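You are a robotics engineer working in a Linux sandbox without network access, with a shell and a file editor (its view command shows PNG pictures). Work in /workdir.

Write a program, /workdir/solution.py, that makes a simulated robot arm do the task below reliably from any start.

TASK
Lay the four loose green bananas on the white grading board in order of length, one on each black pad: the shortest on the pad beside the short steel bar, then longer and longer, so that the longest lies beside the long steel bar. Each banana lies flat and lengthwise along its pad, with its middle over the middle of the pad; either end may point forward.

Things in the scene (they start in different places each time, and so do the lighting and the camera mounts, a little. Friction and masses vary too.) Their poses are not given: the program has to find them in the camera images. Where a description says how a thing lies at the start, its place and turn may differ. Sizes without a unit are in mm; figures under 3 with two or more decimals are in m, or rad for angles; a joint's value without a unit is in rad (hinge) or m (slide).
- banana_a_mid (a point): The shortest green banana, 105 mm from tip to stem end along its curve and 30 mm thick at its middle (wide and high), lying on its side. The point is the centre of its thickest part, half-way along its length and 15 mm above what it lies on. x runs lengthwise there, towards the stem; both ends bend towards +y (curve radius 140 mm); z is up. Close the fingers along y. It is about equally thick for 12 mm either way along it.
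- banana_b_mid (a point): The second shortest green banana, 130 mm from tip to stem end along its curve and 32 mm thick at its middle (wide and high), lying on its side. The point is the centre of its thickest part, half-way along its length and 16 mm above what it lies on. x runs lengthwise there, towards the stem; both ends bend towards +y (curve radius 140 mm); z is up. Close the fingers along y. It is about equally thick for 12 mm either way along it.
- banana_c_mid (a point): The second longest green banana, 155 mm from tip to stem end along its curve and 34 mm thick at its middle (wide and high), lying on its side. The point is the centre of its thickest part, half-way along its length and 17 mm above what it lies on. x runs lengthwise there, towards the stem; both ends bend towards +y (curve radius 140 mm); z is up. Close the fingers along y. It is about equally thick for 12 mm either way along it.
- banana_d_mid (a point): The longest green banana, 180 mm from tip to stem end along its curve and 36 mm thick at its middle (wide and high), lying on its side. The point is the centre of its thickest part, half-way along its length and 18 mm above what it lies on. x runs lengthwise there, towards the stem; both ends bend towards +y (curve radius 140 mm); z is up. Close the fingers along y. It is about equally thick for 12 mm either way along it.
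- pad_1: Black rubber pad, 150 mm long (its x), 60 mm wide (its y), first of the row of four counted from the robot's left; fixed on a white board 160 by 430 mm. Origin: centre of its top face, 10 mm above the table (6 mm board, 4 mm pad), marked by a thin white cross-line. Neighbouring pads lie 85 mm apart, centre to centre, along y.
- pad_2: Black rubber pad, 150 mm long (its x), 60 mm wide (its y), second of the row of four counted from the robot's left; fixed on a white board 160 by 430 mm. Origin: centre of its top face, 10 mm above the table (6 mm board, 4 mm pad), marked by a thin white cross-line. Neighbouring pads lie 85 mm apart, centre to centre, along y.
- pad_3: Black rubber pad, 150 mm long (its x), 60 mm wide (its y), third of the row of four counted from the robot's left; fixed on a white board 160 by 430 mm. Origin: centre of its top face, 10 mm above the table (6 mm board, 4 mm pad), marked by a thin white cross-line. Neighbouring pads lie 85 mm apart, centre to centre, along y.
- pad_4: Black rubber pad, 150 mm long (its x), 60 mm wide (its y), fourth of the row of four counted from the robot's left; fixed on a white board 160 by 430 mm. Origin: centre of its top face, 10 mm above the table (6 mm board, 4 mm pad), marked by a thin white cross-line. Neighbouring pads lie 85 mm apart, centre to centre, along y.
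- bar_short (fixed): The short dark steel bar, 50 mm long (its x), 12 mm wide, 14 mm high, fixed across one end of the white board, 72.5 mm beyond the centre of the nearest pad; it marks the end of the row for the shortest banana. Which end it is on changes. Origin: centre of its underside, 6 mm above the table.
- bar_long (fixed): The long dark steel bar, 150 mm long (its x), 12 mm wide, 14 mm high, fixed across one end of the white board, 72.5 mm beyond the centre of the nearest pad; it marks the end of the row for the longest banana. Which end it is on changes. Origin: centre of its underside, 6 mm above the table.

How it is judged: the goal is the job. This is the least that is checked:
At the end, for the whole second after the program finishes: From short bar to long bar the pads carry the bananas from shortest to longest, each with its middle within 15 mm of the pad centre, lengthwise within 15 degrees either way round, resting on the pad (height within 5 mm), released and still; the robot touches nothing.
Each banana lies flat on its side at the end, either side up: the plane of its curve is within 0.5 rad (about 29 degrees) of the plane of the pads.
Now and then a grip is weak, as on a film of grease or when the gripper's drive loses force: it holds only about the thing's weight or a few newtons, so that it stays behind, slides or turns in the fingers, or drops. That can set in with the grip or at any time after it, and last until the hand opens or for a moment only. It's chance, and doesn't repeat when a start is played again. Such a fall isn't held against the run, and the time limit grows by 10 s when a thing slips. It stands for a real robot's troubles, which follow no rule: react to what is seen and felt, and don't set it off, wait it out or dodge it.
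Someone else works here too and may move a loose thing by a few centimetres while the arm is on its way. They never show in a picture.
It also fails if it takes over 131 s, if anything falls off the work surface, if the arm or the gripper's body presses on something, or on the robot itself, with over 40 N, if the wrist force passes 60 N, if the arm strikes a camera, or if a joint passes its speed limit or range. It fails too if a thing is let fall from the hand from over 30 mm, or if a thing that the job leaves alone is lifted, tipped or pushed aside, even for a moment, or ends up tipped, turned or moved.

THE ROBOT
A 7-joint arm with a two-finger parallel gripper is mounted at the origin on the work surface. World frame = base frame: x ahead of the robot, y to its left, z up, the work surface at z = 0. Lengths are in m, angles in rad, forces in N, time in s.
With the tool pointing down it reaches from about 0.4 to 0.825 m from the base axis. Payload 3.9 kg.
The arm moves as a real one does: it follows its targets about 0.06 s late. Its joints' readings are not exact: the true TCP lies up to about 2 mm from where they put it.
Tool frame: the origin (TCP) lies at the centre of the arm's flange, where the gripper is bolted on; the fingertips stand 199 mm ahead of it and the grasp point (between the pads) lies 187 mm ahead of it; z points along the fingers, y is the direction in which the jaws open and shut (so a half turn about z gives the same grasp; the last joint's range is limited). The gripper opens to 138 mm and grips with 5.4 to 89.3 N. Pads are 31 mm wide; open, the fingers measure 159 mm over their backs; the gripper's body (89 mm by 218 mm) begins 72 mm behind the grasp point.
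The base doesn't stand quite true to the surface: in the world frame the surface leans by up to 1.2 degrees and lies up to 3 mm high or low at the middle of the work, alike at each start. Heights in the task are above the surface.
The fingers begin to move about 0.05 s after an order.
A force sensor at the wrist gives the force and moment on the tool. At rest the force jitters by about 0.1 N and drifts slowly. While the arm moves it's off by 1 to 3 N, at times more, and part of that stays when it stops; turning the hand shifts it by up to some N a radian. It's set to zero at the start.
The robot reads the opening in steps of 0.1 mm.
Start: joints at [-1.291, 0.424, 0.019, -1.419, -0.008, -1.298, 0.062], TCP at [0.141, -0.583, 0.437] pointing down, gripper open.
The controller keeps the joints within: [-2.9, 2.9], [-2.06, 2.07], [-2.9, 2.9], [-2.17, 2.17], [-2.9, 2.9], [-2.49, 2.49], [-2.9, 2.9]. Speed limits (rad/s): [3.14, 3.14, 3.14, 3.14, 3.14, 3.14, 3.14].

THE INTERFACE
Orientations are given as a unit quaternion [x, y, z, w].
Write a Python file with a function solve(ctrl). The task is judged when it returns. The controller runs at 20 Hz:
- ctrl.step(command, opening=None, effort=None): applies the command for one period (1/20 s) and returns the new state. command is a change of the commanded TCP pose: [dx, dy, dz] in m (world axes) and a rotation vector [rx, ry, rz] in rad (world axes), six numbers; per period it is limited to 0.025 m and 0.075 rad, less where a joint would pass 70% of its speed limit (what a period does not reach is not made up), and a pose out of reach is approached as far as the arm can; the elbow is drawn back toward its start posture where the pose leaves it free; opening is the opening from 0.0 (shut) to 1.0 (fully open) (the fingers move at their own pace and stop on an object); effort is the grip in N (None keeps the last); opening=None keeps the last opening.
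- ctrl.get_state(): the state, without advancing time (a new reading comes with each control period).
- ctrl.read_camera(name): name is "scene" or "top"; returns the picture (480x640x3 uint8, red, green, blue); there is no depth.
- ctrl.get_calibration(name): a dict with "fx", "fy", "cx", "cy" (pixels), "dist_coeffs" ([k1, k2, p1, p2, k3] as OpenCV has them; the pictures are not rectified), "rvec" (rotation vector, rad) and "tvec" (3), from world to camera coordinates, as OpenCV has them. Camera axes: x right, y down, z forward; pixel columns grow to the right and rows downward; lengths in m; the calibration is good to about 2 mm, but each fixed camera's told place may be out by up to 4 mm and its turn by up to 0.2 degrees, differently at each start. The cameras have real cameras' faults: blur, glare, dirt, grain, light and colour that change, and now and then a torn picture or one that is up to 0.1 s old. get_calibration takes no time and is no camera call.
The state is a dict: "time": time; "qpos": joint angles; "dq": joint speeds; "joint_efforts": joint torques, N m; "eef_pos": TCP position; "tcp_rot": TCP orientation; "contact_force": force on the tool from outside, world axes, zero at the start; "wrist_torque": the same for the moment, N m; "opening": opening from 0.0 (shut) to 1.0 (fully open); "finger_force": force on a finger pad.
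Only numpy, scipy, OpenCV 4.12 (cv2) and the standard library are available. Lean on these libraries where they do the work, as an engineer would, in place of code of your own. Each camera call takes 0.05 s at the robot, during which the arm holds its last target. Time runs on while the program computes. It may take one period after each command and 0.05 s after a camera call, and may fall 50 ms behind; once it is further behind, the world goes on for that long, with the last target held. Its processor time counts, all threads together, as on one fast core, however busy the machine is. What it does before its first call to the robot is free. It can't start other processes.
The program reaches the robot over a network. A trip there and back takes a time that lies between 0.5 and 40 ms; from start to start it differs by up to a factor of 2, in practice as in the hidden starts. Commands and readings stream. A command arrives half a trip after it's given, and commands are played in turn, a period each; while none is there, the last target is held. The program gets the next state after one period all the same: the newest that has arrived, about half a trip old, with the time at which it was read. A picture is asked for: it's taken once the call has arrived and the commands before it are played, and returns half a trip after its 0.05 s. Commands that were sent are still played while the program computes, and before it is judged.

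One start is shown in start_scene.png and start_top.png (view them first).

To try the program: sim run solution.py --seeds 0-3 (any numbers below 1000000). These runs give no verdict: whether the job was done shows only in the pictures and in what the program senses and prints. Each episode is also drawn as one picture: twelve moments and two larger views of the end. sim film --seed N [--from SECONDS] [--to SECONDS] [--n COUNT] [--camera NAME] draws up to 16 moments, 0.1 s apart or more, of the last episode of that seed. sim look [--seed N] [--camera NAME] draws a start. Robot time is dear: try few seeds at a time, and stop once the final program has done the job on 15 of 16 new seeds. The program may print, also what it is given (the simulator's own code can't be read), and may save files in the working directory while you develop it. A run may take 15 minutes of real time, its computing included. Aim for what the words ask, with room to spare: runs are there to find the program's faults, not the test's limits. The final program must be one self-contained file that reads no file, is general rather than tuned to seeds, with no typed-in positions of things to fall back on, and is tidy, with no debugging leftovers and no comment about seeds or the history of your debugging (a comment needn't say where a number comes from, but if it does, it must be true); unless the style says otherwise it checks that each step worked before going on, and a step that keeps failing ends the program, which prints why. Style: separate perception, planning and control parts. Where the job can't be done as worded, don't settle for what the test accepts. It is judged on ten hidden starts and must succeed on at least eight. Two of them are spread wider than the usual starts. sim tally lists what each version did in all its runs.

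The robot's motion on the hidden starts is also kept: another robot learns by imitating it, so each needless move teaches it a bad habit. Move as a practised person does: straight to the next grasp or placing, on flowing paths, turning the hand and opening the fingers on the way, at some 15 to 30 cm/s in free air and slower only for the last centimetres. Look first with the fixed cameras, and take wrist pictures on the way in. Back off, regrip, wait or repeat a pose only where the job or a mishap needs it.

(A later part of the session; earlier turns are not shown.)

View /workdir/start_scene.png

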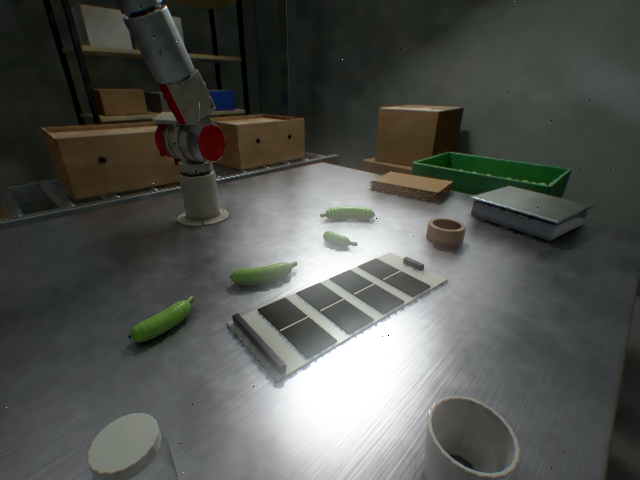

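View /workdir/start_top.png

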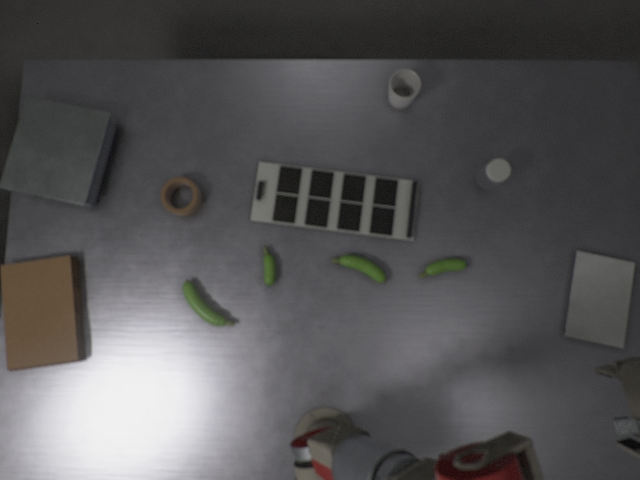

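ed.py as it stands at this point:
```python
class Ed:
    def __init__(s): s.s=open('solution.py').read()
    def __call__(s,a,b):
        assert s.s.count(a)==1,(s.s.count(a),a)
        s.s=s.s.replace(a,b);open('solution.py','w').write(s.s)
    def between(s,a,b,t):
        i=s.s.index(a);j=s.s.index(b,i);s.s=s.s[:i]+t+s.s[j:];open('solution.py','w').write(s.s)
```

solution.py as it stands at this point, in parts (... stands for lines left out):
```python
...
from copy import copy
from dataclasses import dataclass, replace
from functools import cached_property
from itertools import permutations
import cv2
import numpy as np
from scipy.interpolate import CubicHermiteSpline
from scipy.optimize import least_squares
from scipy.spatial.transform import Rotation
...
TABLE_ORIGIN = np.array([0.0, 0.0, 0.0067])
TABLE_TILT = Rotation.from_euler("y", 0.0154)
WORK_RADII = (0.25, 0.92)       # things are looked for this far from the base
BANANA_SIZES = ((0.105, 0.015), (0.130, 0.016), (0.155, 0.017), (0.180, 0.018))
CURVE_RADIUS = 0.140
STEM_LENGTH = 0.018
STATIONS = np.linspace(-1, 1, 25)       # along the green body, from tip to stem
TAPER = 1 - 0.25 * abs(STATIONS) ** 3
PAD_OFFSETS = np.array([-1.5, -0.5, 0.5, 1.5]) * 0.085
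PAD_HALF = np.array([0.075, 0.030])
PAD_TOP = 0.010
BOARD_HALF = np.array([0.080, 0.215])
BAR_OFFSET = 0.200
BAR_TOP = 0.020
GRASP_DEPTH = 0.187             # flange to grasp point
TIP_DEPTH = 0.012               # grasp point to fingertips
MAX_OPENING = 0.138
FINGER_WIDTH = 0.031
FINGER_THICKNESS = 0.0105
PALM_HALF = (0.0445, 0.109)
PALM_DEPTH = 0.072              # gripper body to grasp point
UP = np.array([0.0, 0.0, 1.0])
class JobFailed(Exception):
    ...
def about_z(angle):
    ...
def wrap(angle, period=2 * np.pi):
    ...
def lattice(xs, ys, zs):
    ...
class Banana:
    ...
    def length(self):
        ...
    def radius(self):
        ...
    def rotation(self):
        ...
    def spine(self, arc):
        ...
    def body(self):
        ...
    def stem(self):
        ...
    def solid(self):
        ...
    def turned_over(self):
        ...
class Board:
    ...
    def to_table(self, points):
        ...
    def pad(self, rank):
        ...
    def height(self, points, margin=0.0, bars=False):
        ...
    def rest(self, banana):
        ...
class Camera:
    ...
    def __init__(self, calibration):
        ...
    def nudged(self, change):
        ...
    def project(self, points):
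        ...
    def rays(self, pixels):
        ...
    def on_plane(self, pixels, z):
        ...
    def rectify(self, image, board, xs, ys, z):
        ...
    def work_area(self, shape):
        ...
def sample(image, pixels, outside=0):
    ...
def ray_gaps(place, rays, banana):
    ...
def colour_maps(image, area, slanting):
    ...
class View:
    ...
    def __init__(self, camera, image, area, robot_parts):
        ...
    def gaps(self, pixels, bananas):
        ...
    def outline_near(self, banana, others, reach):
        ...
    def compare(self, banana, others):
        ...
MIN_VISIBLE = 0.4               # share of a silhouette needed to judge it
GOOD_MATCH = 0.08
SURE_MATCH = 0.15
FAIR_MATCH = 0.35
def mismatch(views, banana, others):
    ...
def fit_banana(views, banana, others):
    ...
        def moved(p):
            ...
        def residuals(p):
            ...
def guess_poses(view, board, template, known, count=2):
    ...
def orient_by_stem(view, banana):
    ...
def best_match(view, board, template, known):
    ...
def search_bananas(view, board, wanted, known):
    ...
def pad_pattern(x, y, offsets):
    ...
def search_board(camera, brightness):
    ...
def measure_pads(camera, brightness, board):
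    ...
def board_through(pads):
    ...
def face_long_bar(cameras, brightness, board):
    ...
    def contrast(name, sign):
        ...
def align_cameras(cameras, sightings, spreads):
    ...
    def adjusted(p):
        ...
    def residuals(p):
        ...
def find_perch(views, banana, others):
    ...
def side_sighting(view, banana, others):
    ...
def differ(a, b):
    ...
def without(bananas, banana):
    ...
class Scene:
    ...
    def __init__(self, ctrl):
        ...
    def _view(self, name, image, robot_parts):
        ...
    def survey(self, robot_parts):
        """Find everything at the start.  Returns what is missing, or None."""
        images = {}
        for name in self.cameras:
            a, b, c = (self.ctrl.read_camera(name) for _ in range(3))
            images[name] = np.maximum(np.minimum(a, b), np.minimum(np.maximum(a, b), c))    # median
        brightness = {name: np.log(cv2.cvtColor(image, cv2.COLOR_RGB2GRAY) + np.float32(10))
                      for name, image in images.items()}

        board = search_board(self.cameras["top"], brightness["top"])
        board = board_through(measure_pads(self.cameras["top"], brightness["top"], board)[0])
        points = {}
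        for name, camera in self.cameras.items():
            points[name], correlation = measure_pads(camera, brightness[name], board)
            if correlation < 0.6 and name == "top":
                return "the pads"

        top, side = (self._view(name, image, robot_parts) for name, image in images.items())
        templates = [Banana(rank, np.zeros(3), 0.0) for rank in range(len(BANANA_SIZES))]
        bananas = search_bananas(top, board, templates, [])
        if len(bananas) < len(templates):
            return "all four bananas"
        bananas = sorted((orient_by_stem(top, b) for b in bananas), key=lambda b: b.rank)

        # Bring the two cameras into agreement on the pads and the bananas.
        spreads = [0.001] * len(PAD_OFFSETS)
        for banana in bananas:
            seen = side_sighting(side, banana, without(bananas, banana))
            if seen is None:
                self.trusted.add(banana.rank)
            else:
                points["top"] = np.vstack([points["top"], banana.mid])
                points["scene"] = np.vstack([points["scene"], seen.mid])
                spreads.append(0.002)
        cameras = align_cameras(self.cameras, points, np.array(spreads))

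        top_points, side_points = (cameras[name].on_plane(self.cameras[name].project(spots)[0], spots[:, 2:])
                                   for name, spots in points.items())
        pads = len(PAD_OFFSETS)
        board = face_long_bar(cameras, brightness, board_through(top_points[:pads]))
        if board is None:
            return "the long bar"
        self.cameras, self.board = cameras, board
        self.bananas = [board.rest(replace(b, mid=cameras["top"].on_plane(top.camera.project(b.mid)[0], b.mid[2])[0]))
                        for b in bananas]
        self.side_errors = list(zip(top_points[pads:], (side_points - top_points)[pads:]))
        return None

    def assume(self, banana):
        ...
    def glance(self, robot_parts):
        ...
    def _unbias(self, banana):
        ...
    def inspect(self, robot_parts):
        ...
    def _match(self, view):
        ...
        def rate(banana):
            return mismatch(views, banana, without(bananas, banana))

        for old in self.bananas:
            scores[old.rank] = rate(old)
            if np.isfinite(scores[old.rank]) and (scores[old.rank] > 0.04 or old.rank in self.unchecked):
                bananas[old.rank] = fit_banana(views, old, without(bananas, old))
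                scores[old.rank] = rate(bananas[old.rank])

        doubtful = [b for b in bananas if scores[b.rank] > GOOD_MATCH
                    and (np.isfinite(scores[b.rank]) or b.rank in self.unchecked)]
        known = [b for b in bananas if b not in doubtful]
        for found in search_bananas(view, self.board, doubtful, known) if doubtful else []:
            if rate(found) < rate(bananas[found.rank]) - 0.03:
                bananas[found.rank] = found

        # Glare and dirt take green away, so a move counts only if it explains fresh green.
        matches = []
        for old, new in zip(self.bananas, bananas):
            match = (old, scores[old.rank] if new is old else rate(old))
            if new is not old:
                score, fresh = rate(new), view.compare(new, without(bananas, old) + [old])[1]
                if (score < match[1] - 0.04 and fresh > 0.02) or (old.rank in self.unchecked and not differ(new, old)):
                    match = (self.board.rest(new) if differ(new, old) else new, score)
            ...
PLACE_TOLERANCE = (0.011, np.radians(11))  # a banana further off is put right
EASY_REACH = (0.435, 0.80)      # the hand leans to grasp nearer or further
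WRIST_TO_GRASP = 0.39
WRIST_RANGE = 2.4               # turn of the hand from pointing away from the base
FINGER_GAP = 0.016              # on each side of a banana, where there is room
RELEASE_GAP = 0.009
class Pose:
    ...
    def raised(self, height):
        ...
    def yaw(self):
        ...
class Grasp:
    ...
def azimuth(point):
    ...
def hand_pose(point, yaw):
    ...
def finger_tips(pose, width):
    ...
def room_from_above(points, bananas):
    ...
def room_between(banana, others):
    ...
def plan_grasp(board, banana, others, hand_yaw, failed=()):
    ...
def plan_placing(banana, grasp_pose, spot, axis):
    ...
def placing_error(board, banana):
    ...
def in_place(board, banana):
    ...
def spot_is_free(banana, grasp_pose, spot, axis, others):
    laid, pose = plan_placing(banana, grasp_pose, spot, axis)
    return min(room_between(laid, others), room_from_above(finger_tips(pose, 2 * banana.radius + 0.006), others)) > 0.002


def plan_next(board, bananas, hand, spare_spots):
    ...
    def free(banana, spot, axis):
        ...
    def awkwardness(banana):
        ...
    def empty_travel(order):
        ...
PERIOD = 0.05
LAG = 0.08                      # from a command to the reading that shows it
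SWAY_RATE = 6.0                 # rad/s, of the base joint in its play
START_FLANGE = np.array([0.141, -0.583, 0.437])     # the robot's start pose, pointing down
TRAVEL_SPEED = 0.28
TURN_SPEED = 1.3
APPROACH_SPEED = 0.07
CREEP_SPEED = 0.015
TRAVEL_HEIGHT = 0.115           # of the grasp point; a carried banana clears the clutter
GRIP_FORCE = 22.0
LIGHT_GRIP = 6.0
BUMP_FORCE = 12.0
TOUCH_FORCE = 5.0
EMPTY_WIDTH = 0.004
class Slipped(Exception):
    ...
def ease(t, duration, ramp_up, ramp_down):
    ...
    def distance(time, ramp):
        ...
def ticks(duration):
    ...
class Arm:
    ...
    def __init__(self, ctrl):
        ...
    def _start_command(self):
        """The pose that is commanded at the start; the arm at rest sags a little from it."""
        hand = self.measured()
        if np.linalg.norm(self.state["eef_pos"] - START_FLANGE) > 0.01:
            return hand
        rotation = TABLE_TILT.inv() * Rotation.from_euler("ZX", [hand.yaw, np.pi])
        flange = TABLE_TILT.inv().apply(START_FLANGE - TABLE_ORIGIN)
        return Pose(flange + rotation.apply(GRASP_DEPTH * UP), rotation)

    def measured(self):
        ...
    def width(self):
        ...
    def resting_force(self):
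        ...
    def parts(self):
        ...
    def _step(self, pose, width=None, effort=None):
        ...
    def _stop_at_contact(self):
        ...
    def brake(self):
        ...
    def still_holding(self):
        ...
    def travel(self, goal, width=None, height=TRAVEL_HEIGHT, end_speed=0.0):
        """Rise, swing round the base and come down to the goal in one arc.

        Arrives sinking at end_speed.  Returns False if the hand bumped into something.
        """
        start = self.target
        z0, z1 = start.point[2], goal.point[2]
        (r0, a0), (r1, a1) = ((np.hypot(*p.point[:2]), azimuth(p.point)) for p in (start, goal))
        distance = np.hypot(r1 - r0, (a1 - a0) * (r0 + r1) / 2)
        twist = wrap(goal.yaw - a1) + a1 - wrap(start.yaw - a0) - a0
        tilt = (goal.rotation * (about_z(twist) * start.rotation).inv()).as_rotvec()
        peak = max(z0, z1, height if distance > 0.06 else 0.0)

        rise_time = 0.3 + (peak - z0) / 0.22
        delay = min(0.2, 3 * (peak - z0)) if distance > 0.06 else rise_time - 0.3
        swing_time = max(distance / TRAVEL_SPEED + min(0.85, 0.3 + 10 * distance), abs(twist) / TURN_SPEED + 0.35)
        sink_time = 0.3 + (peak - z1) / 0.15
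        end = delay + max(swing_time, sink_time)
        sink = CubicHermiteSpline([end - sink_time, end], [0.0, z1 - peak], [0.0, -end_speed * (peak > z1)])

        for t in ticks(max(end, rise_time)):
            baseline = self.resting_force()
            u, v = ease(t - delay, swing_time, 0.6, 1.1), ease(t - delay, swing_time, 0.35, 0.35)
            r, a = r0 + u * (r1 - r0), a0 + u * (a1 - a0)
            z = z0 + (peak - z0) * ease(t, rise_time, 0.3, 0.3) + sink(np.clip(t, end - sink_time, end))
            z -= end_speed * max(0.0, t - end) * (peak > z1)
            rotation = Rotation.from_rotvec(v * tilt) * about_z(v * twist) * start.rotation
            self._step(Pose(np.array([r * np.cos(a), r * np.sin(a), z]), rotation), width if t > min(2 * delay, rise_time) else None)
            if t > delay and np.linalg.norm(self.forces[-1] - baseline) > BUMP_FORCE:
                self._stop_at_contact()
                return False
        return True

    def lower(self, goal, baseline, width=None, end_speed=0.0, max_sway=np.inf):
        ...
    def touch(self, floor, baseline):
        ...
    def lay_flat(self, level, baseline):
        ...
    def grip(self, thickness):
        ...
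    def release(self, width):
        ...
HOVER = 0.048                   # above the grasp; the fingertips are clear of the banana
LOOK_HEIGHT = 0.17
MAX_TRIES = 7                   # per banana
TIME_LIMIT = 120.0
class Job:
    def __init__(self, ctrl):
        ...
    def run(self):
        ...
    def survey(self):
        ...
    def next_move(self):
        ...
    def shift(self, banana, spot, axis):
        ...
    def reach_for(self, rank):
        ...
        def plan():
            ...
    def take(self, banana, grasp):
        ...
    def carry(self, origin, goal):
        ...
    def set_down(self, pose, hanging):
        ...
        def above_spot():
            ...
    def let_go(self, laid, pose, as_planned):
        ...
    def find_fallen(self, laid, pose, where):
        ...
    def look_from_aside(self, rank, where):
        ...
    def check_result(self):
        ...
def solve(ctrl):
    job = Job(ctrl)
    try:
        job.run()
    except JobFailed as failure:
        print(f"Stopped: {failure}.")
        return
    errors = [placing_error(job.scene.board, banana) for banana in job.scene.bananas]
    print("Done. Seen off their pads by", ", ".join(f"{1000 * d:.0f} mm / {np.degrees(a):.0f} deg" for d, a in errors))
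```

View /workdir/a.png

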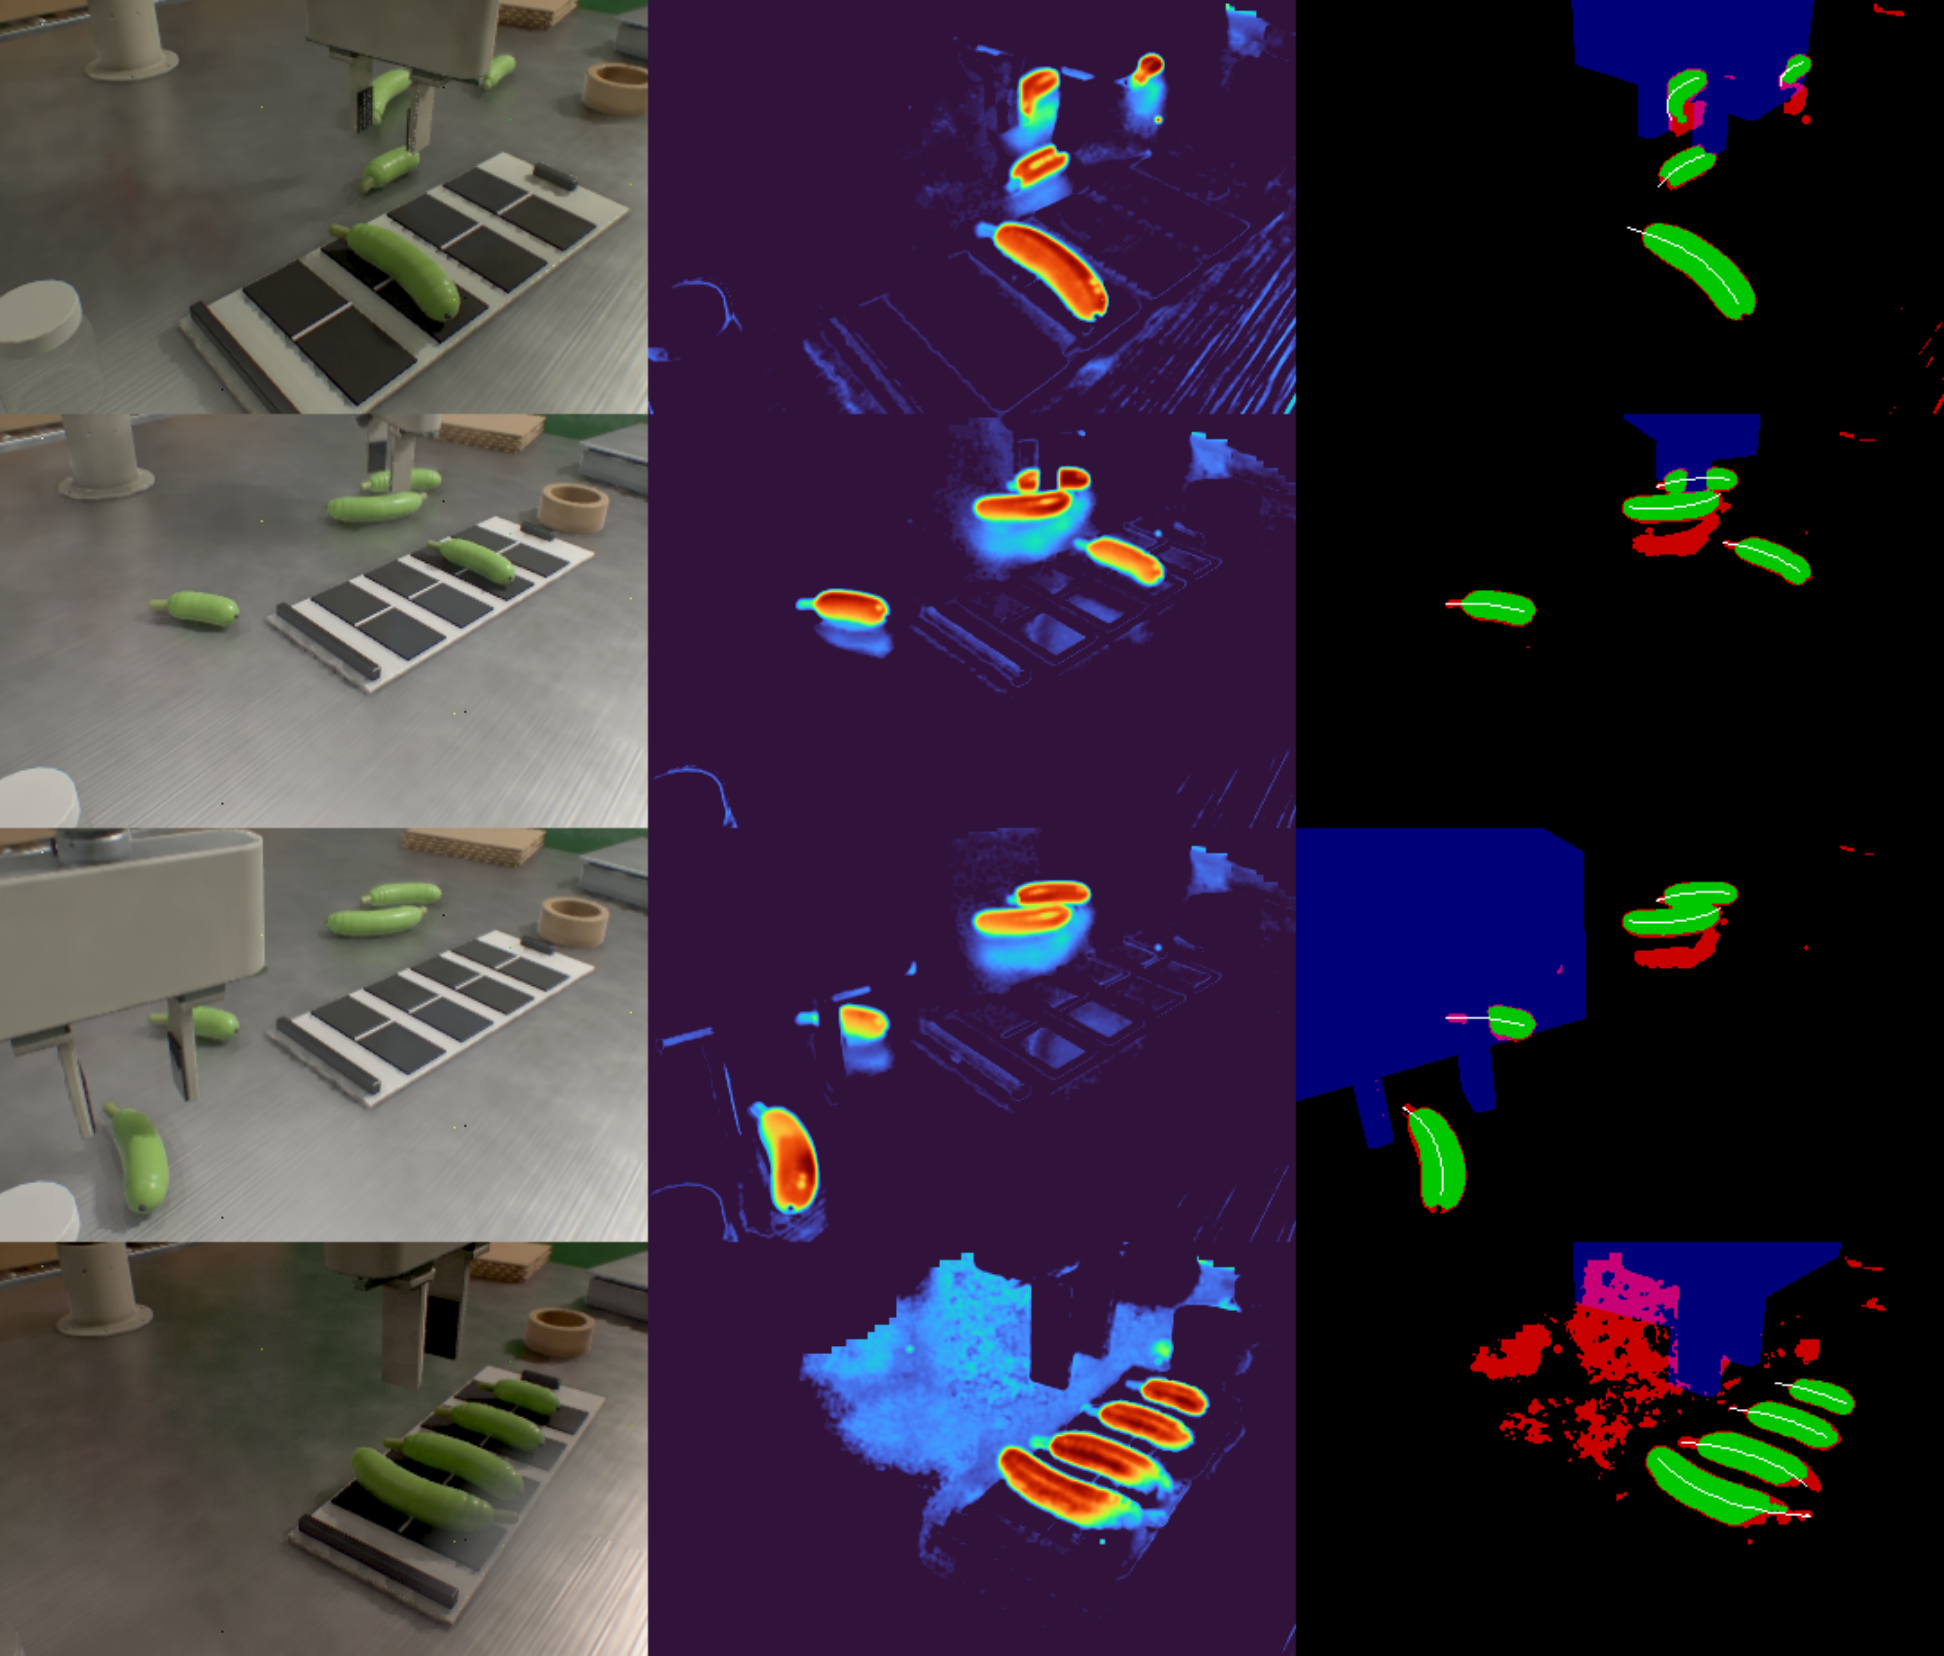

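```bash
cd /workdir; python3 - <<'E'
from ed import Ed
r=Ed()
r('''                score, fresh = rate(new), view.compare(new, without(bananas, old) + [old])[1]
                if (score < match[1] - 0.04 and fresh > 0.02) or (old.rank in self.unchecked and not differ(new, old)):
''','''                score, others = rate(new), without(bananas, old)
                visible, fresh = view.compare(new, others)[0], view.compare(new, others + [old])[1]
                moved = score < match[1] - 0.04 and fresh > 0.02 and (visible > 0.6 or view.camera.looks_down)
                if moved or (old.rank in self.unchecked and not differ(new, old)):
''')
r('''        points = {}
        for name, camera in self.cameras.items():
            points[name], correlation = measure_pads(camera, brightness[name], board)
            if correlation < 0.6 and name == "top":
                return "the pads"
''','''        points, correlation = {}, {}
        for name, camera in self.cameras.items():
            points[name], correlation[name] = measure_pads(camera, brightness[name], board)
        if correlation["top"] < 0.6:
            return "the pads"
''')
r("spreads = [0.001] * len(PAD_OFFSETS)",'spreads = [0.001 if correlation["scene"] > 0.6 else 0.02] * len(PAD_OFFSETS)')
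r('''        start = self.target
        z0, z1''','''        hand = self.measured()
        if np.linalg.norm(self.velocity) < 0.01 and np.linalg.norm(hand.point - self.target.point) > 0.015:
            self.target = hand      # the arm fell short of an earlier command, which is not made up
        start = self.target
        z0, z1''')
r('''        self.bananas = [board.rest(replace(b, mid=cameras["top"].on_plane(top.camera.project(b.mid)[0], b.mid[2])[0]))
                        for b in bananas]
''','''        mids = np.array([b.mid for b in bananas])
        mids = cameras["top"].on_plane(top.camera.project(mids)[0], mids[:, 2:])
        self.bananas = [board.rest(replace(b, mid=mid)) for b, mid in zip(bananas, mids)]
''')
r('''    return min(room_between(laid, others), room_from_above(finger_tips(pose, 2 * banana.radius + 0.006), others)) > 0.002
''','''    fingers = finger_tips(pose, 2 * banana.radius + 0.006)
    return min(room_between(laid, others), room_from_above(fingers, others)) > 0.002
''')
r('''    print("Done. Seen off their pads by", ", ".join(f"{1000 * d:.0f} mm / {np.degrees(a):.0f} deg" for d, a in errors))''',
'''    print("Done. Offsets from the pads, shortest banana first:",
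          ", ".join(f"{1000 * shift:.0f} mm / {np.degrees(turn):.0f} deg" for shift, turn in errors))''')
E
cp solution.py sv.py; cat >> sv.py <<'E'

def solve(ctrl):
    j=Job(ctrl);j.survey();S=j.scene;V=S._view('top',ctrl.read_camera('top'),[])
    print(S.board.centre[:2].round(2),round(S.board.yaw,2),[(round(float(np.hypot(*b.mid[:2])),2),b.side,round(float(mismatch([V],b,without(S.bananas,b))),2),round(plan_grasp(S.board,b,without(S.bananas,b),0).width*500-b.radius*1e3)) for b in S.bananas],S.trusted,round(ctrl.get_state()['time'],1))
E
sim run sv.py --seeds 100-123 | grep -v -e peaks -e printed -e drawn -e ': ran'; awk 'length>120' solution.py; python3 -m pyflakes solution.py 2>&1 | head
```

```text
    [ 0.61 -0.08] 3.0 [(0.46, 1, 0.0, 16), (0.52, 1, 0.0, 16), (0.42, 1, 0.0, 16), (0.55, 1, 0.0, 16)] set() 0.6
    [ 0.68 -0.01] 0.03 [(0.55, 1, 0.0, 16), (0.59, 1, 0.0, 16), (0.54, 1, 0.0, 16), (0.54, 1, 0.0, 16)] set() 0.5
    [ 0.66 -0.09] -0.06 [(0.48, 1, 0.0, 16), (0.45, 1, 0.0, 16), (0.48, 1, 0.0, 16), (0.48, 1, 0.0, 16)] set() 0.6
    [ 0.64 -0.06] 3.25 [(0.56, 1, 0.0, 16), (0.43, 1, 0.0, 16), (0.47, 1, 0.0, 16), (0.68, 1, 0.0, 16)] set() 0.7
    [ 0.63 -0.03] 3.03 [(0.5, 1, 0.0, 16), (0.65, 1, 0.0, 16), (0.6, 1, 0.0, 16), (0.53, 1, 0.01, 16)] set() 0.5
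    [ 0.66 -0.05] 0.0 [(0.49, 1, 0.0, 16), (0.49, 1, 0.0, 16), (0.51, 1, 0.0, 16), (0.56, 1, 0.0, 16)] {2} 0.6
    [ 0.64 -0.11] 3.13 [(0.45, 1, 0.0, 16), (0.54, 1, 0.0, 16), (0.47, 1, 0.0, 16), (0.61, 1, 0.0, 16)] set() 0.6
    [ 0.63 -0.09] 0.07 [(0.46, 1, 0.0, 16), (0.48, 1, 0.0, 16), (0.47, 1, 0.0, 16), (0.48, 1, 0.0, 16)] set() 0.5
    [0.66 0.03] -0.05 [(0.44, 1, 0.0, 16), (0.42, 1, 0.0, 16), (0.5, 1, 0.0, 16), (0.45, 1, 0.0, 16)] set() 0.7
    [ 0.65 -0.08] 3.09 [(0.57, 1, 0.0, 16), (0.6, 1, 0.0, 16), (0.46, 1, 0.0, 16), (0.5, 1, 0.0, 16)] set() 0.5
    [0.66 0.02] 3.14 [(0.53, 1, 0.0, 16), (0.48, 1, 0.0, 16), (0.51, 1, 0.0, 16), (0.57, 1, 0.0, 16)] set() 0.6
    [0.68 0.01] 3.19 [(0.54, 1, 0.0, 16), (0.47, 1, 0.0, 16), (0.62, 1, 0.0, 16), (0.43, 1, 0.0, 16)] set() 0.6
    [0.64 0.  ] 3.0 [(0.45, 1, 0.0, 16), (0.6, 1, 0.0, 16), (0.59, 1, 0.0, 16), (0.47, 1, 0.0, 16)] set() 0.7
    [ 0.6  -0.04] 0.03 [(0.65, 1, 0.0, 16), (0.44, 1, 0.0, 16), (0.46, 1, 0.0, 16), (0.59, 1, 0.0, 16)] set() 0.6
    [ 0.65 -0.08] 3.2 [(0.52, 1, 0.0, 16), (0.67, 1, 0.0, 16), (0.51, 1, 0.0, 16), (0.48, 1, 0.0, 16)] set() 0.6
    [ 0.61 -0.07] 0.1 [(0.58, 1, 0.0, 16), (0.47, 1, 0.0, 16), (0.62, 1, 0.0, 16), (0.48, 1, 0.0, 16)] set() 0.6
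    [ 0.65 -0.03] 0.14 [(0.58, 1, 0.0, 16), (0.53, 1, 0.0, 16), (0.51, 1, 0.0, 16), (0.44, 1, 0.0, 16)] set() 0.6
    [ 0.63 -0.12] -0.04 [(0.48, 1, 0.0, 16), (0.58, 1, 0.0, 16), (0.52, 1, 0.0, 16), (0.48, 1, 0.0, 16)] set() 0.6
    [ 0.65 -0.02] -0.09 [(0.67, 1, 0.0, 16), (0.65, 1, 0.0, 16), (0.44, 1, 0.0, 16), (0.48, 1, 0.0, 16)] set() 0.6
    [0.65 0.02] 3.03 [(0.53, 1, 0.0, 16), (0.45, 1, 0.0, 16), (0.44, 1, 0.0, 16), (0.5, 1, 0.0, 16)] set() 0.5
    [ 0.57 -0.02] 3.19 [(0.45, 1, 0.0, 16), (0.54, 1, 0.0, 16), (0.45, 1, 0.0, 16), (0.45, 1, 0.0, 16)] set() 0.6
    [0.68 0.02] 0.02 [(0.56, 1, 0.0, 16), (0.62, 1, 0.0, 16), (0.53, 1, 0.0, 16), (0.55, 1, 0.0, 16)] {1} 0.6
    [ 0.68 -0.06] 3.05 [(0.44, 1, 0.0, 16), (0.51, 1, 0.0, 16), (0.52, 1, 0.0, 16), (0.54, 1, 0.0, 16)] set() 0.6
    [ 0.65 -0.05] -0.09 [(0.44, 1, 0.0, 16), (0.5, 1, 0.0, 16), (0.56, 1, 0.0, 16), (0.45, 1, 0.0, 16)] set() 0.6
24 run
            self._step(Pose(np.array([r * np.cos(a), r * np.sin(a), z]), rotation), width if t > min(2 * delay, rise_time) else None)
```

```bash
cd /workdir; python3 - <<'E'
from ed import Ed
r=Ed()
r('''            self._step(Pose(np.array([r * np.cos(a), r * np.sin(a), z]), rotation), width if t > min(2 * delay, rise_time) else None)
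''','''            clear = t > min(2 * delay, rise_time)       # of what the fingers have just let go
            self._step(Pose(np.array([r * np.cos(a), r * np.sin(a), z]), rotation), width if clear else None)
''')
E
sim run solution.py --seeds 200-207
```

```text
seed 200: ran (27.6 s, 0.31 s of it while the program computed)
  peaks (forces smoothed over 0.04 s; joint_speed as a share of its limit): {'wrist_N': 5.05, 'joint_speed': 0.35}
  printed:
    Done. Offsets from the pads, shortest banana first: 6 mm / 0 deg, 1 mm / 2 deg, 1 mm / 0 deg, 4 mm / 1 deg
seed 201: ran (28.72 s, 0.21 s of it while the program computed)
  peaks (forces smoothed over 0.04 s; joint_speed as a share of its limit): {'wrist_N': 5.06, 'joint_speed': 0.35}
  printed:
    Done. Offsets from the pads, shortest banana first: 2 mm / 1 deg, 3 mm / 0 deg, 3 mm / 1 deg, 3 mm / 1 deg
seed 202: ran (30.47 s, 0.31 s of it while the program computed)
  peaks (forces smoothed over 0.04 s; joint_speed as a share of its limit): {'wrist_N': 4.88, 'joint_speed': 0.29}
  printed:
    Done. Offsets from the pads, shortest banana first: 6 mm / 1 deg, 6 mm / 1 deg, 0 mm / 0 deg, 6 mm / 1 deg
seed 203: ran (29.41 s, 0.2 s of it while the program computed)
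  peaks (forces smoothed over 0.04 s; joint_speed as a share of its limit): {'wrist_N': 8.16, 'joint_speed': 0.37}; upsets: ['banana_a was moved 23 mm at 11.8 s']
  printed:
    banana 1: has moved, following it
    Done. Offsets from the pads, shortest banana first: 0 mm / 0 deg, 3 mm / 1 deg, 3 mm / 0 deg, 7 mm / 0 deg
seed 204: ran (31.2 s, 0.14 s of it while the program computed)
  peaks (forces smoothed over 0.04 s; joint_speed as a share of its limit): {'wrist_N': 8.64, 'joint_speed': 0.27}
  printed:
    banana 2: slipped out of the fingers
    the banana touched down early, easing it flat
    Done. Offsets from the pads, shortest banana first: 1 mm / 2 deg, 6 mm / 2 deg, 2 mm / 0 deg, 1 mm / 2 deg
seed 205: ran (29.96 s, 0.16 s of it while the program computed)
  peaks (forces smoothed over 0.04 s; joint_speed as a share of its limit): {'wrist_N': 4.9, 'joint_speed': 0.27}; upsets: ['banana_a was moved 21 mm at 7.6 s']
  printed:
    banana 1: has moved, following it
    Done. Offsets from the pads, shortest banana first: 2 mm / 1 deg, 2 mm / 1 deg, 3 mm / 1 deg, 2 mm / 0 deg
seed 206: ran (29.65 s, 0.21 s of it while the program computed)
  peaks (forces smoothed over 0.04 s; joint_speed as a share of its limit): {'wrist_N': 4.59, 'joint_speed': 0.35}; upsets: ['banana_a was moved 22 mm at 5.5 s']
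  printed:
    Done. Offsets from the pads, shortest banana first: 4 mm / 1 deg, 1 mm / 1 deg, 1 mm / 1 deg, 4 mm / 0 deg
seed 207: ran (29.66 s, 0.23 s of it while the program computed)
  peaks (forces smoothed over 0.04 s; joint_speed as a share of its limit): {'wrist_N': 4.6, 'joint_speed': 0.24}; upsets: ['banana_a was moved 16 mm at 6.3 s']
  printed:
    banana 1: has moved, following it
    Done. Offsets from the pads, shortest banana first: 6 mm / 1 deg, 4 mm / 0 deg, 2 mm / 0 deg, 5 mm / 1 deg
seed 200 drawn, picture: /workdir/pics/film_74_200.png
seed 201 drawn, picture: /workdir/pics/film_74_201.png
seed 202 drawn, picture: /workdir/pics/film_74_202.png
seed 203 drawn, picture: /workdir/pics/film_74_203.png
seed 204 drawn, picture: /workdir/pics/film_74_204.png
seed 205 drawn, picture: /workdir/pics/film_74_205.png
seed 206 drawn, picture: /workdir/pics/film_74_206.png
seed 207 drawn, picture: /workdir/pics/film_74_207.png
8 run
```

```bash
cd /workdir; sim run solution.py --seeds 208-215 | grep -v drawn; python3 - <<'E'
import cv2,glob,numpy as np
for name,R in(('a',range(200,208)),('b',range(208,216))):
    ims=[]
    for s in R:
        im=cv2.imread(glob.glob(f'pics/film_*_{s}.png')[0])[675:];o=np.hstack([im[70:300,170:500],im[170:400,740:1100]]);o=cv2.resize(o,None,fx=1.4,fy=1.4,interpolation=cv2.INTER_CUBIC);cv2.putText(o,str(s),(5,25),0,.9,(0,255,255),2);ims.append(o)
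    cv2.imwrite(name+'.png',np.vstack([np.hstack(ims[i:i+2]) for i in range(0,8,2)]))
E
```

View /workdir/a.png

View /workdir/b.png

```text
seed 208: ran (29.2 s, 0.22 s of it while the program computed)
  peaks (forces smoothed over 0.04 s; joint_speed as a share of its limit): {'wrist_N': 8.95, 'joint_speed': 0.35}
  printed:
    Done. Offsets from the pads, shortest banana first: 2 mm / 3 deg, 1 mm / 1 deg, 1 mm / 1 deg, 3 mm / 2 deg
seed 209: ran (28.12 s, 0.12 s of it while the program computed)
  peaks (forces smoothed over 0.04 s; joint_speed as a share of its limit): {'wrist_N': 7.01, 'joint_speed': 0.29}
  printed:
    Done. Offsets from the pads, shortest banana first: 4 mm / 1 deg, 1 mm / 1 deg, 5 mm / 1 deg, 3 mm / 0 deg
seed 210: ran (29.12 s, 0.11 s of it while the program computed)
  peaks (forces smoothed over 0.04 s; joint_speed as a share of its limit): {'wrist_N': 4.68, 'joint_speed': 0.24}; upsets: ['banana_a was moved 23 mm at 6.3 s']
  printed:
    Done. Offsets from the pads, shortest banana first: 10 mm / 1 deg, 4 mm / 2 deg, 4 mm / 2 deg, 5 mm / 2 deg
seed 211: ran (29.27 s, 0.12 s of it while the program computed)
  peaks (forces smoothed over 0.04 s; joint_speed as a share of its limit): {'wrist_N': 5.34, 'joint_speed': 0.23}; upsets: ['banana_a was moved 22 mm at 8.7 s']
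  printed:
    banana 1: has moved, following it
    Done. Offsets from the pads, shortest banana first: 4 mm / 2 deg, 4 mm / 0 deg, 2 mm / 1 deg, 2 mm / 1 deg
seed 212: ran (28.28 s, 0.09 s of it while the program computed)
  peaks (forces smoothed over 0.04 s; joint_speed as a share of its limit): {'wrist_N': 6.27, 'joint_speed': 0.24}
  printed:
    Done. Offsets from the pads, shortest banana first: 3 mm / 1 deg, 5 mm / 1 deg, 2 mm / 1 deg, 2 mm / 1 deg
seed 213: ran (26.75 s, 0.22 s of it while the program computed)
  peaks (forces smoothed over 0.04 s; joint_speed as a share of its limit): {'wrist_N': 6.52, 'joint_speed': 0.37}
  printed:
    Done. Offsets from the pads, shortest banana first: 2 mm / 0 deg, 4 mm / 1 deg, 2 mm / 1 deg, 3 mm / 0 deg
seed 214: ran (30.17 s, 1.01 s of it while the program computed)
  peaks (forces smoothed over 0.04 s; joint_speed as a share of its limit): {'wrist_N': 9.45, 'joint_speed': 0.42}; upsets: ['banana_a was moved 24 mm at 8.6 s']
  printed:
    the banana touched down early, easing it flat
    Done. Offsets from the pads, shortest banana first: 2 mm / 4 deg, 7 mm / 5 deg, 0 mm / 0 deg, 0 mm / 0 deg
seed 215: ran (31.82 s, 0.51 s of it while the program computed)
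  peaks (forces smoothed over 0.04 s; joint_speed as a share of its limit): {'wrist_N': 5.38, 'joint_speed': 0.43}; upsets: ['banana_a was moved 25 mm at 2.1 s']
  printed:
    Done. Offsets from the pads, shortest banana first: 6 mm / 1 deg, 3 mm / 0 deg, 6 mm / 1 deg, 8 mm / 1 deg
8 run
```

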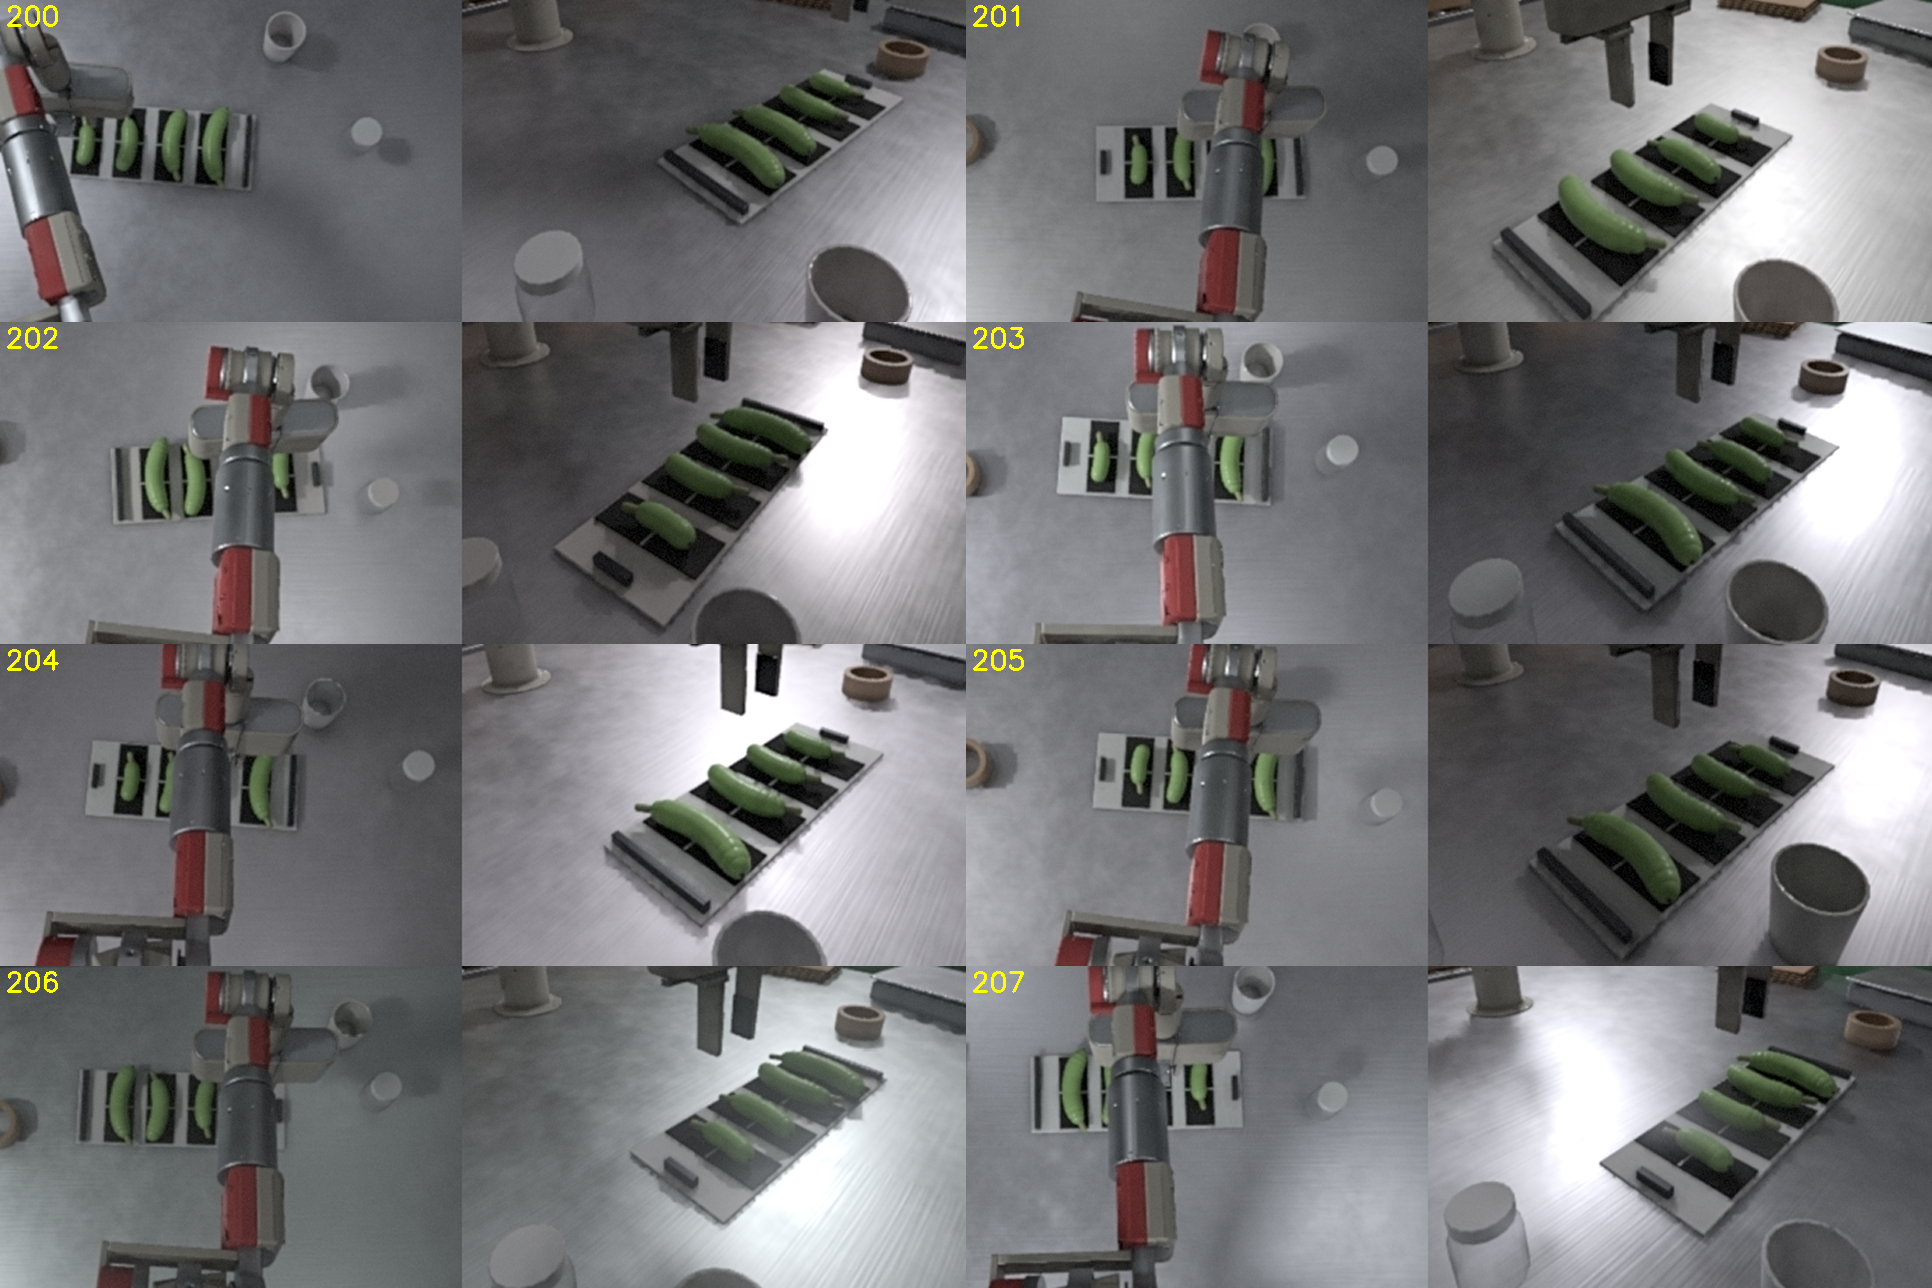

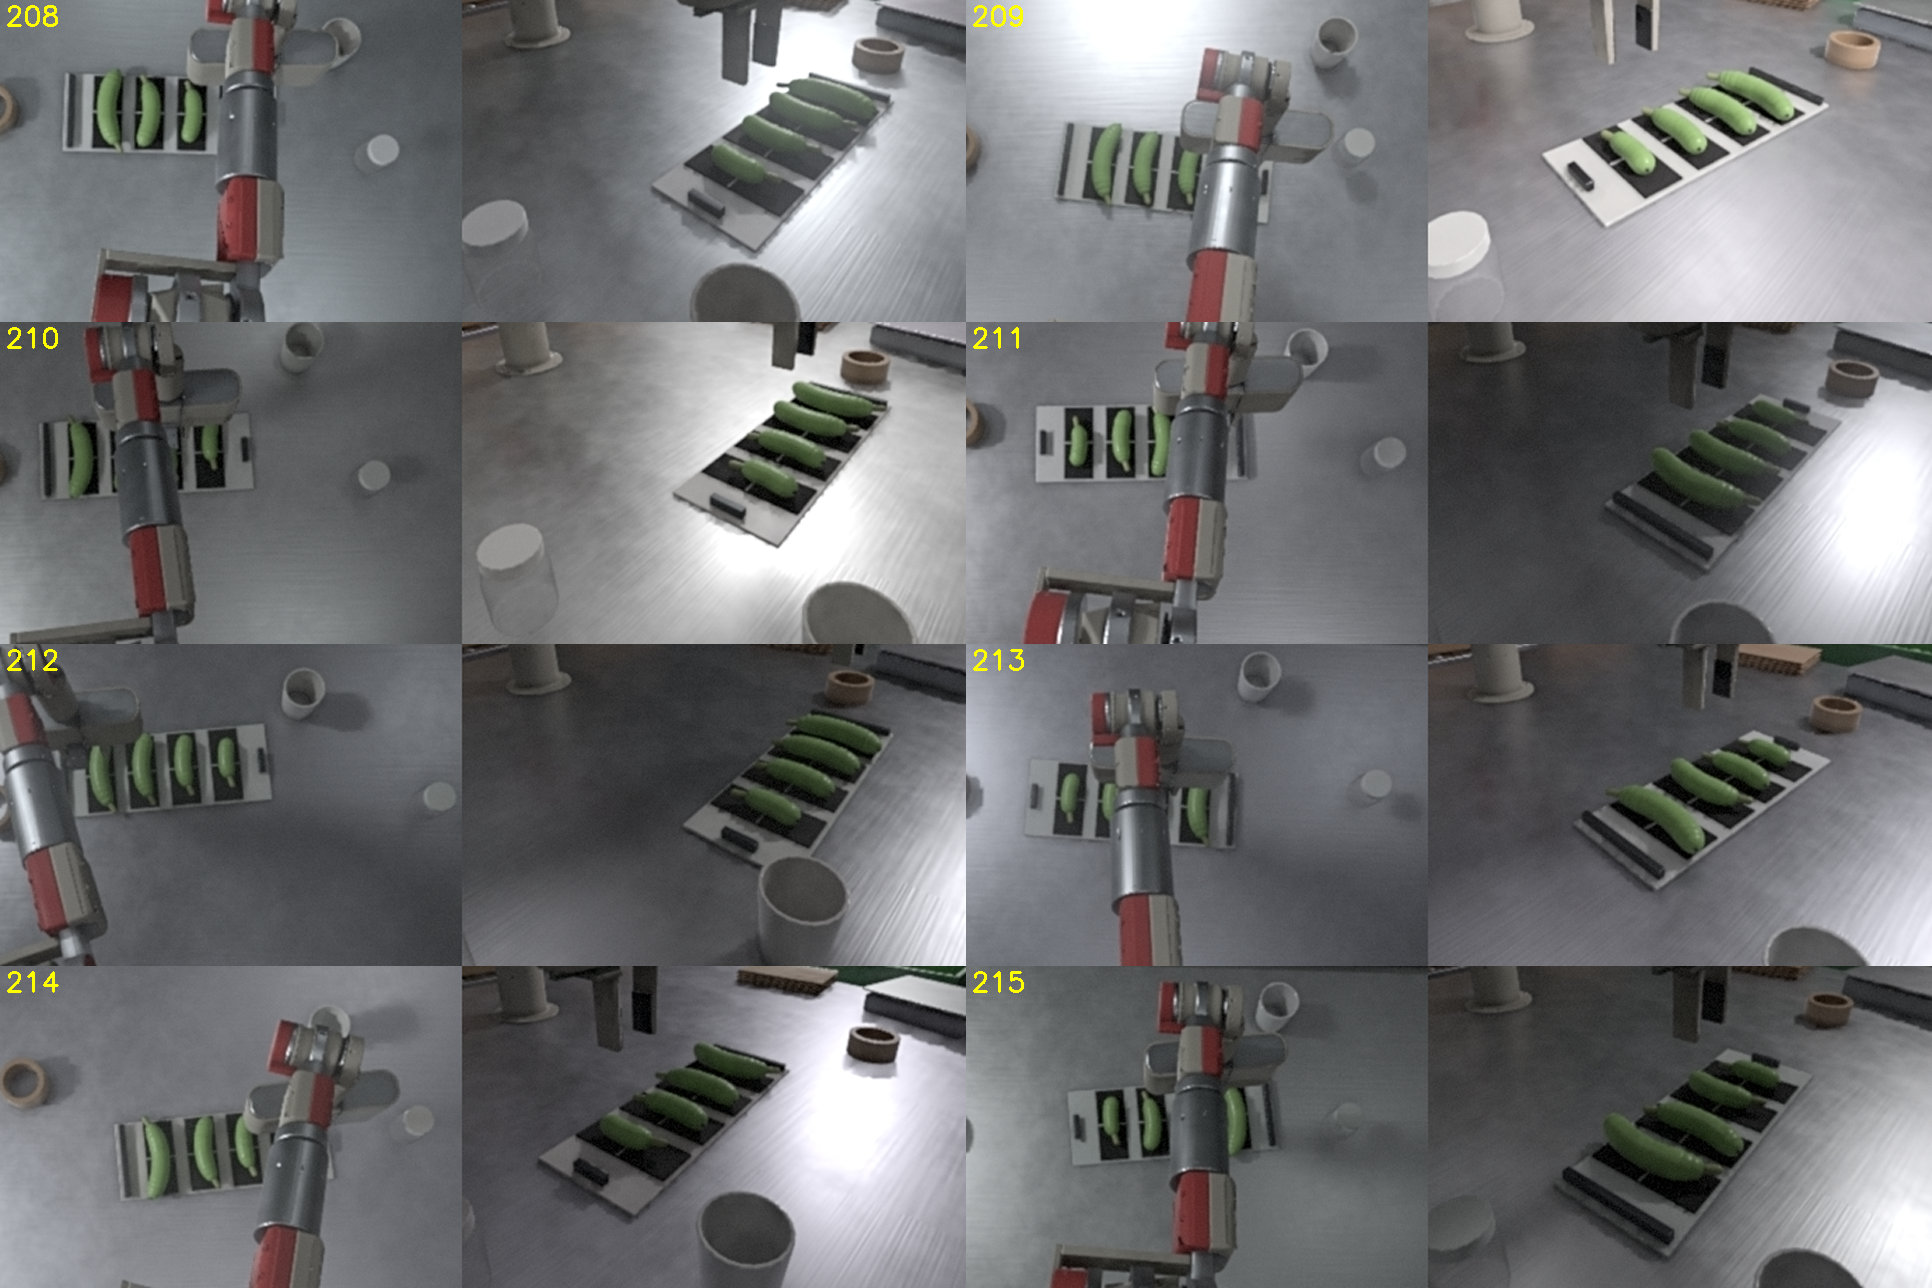

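```bash
cd /workdir; sim tally; grep -n -i -E "seed|debug|pickle|open\(" solution.py; wc -l solution.py; mkdir -p dev; mv probe*.py *.pkl bench.py bp.py dbg.py ed.py ident.py mkdbg.sh mont.py part1.py plot.py show.py surv.py sv.py t1.py z*.py a.png b.png c.png m_*.png prof data runs runs_inj dev/; rm -rf __pycache__; ls
```

```text
versions 1-1: 2 runs
version 2, probe.py: 12 runs, on seeds 2-13; peak wrist force 0 N, highest fall 0 mm, largest shift of a thing to be left alone 0 mm
version 3, probe2.py: 1 runs, on seeds 0; peak wrist force 11 N, highest fall 0 mm, largest shift of a thing to be left alone 0 mm
version 4, probe3.py: 1 runs, on seeds 0; peak wrist force 16 N, highest fall 0 mm, largest shift of a thing to be left alone 0 mm
version 5, dbg.py: 2 runs, on seeds 0-1; peak wrist force 5 N, highest fall 0 mm, largest shift of a thing to be left alone 0 mm
version 6, dbg.py: 8 runs, on seeds 2-9; peak wrist force 8 N, highest fall 0 mm, largest shift of a thing to be left alone 0 mm
version 7, dbg.py: 8 runs, on seeds 2-3,14-19; peak wrist force 15 N, highest fall 5 mm, largest shift of a thing to be left alone 0 mm
version 8, dbg.py: 3 runs, on seeds 20-22; peak wrist force 14 N, highest fall 64 mm, largest shift of a thing to be left alone 0 mm
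version 9, dbg.py: 2 runs, on seeds 23-24; peak wrist force 5 N, highest fall 0 mm, largest shift of a thing to be left alone 0 mm
version 10, dbg.py: 1 runs, on seeds 22; peak wrist force 7 N, highest fall 68 mm, largest shift of a thing to be left alone 0 mm
version 11, dbg.py: 2 runs, on seeds 24-25; peak wrist force 6 N, highest fall 2 mm, largest shift of a thing to be left alone 0 mm
version 12, sv.py: 24 runs, on seeds 100-123; peak wrist force 0 N, highest fall 0 mm, largest shift of a thing to be left alone 0 mm
version 13, solution.py as it stands: 16 runs, on seeds 200-215; peak wrist force 9 N, highest fall 0 mm, largest shift of a thing to be left alone 0 mm
1293 solution.py
dev
pics
solution.py
start_scene.png
start_top.png
```

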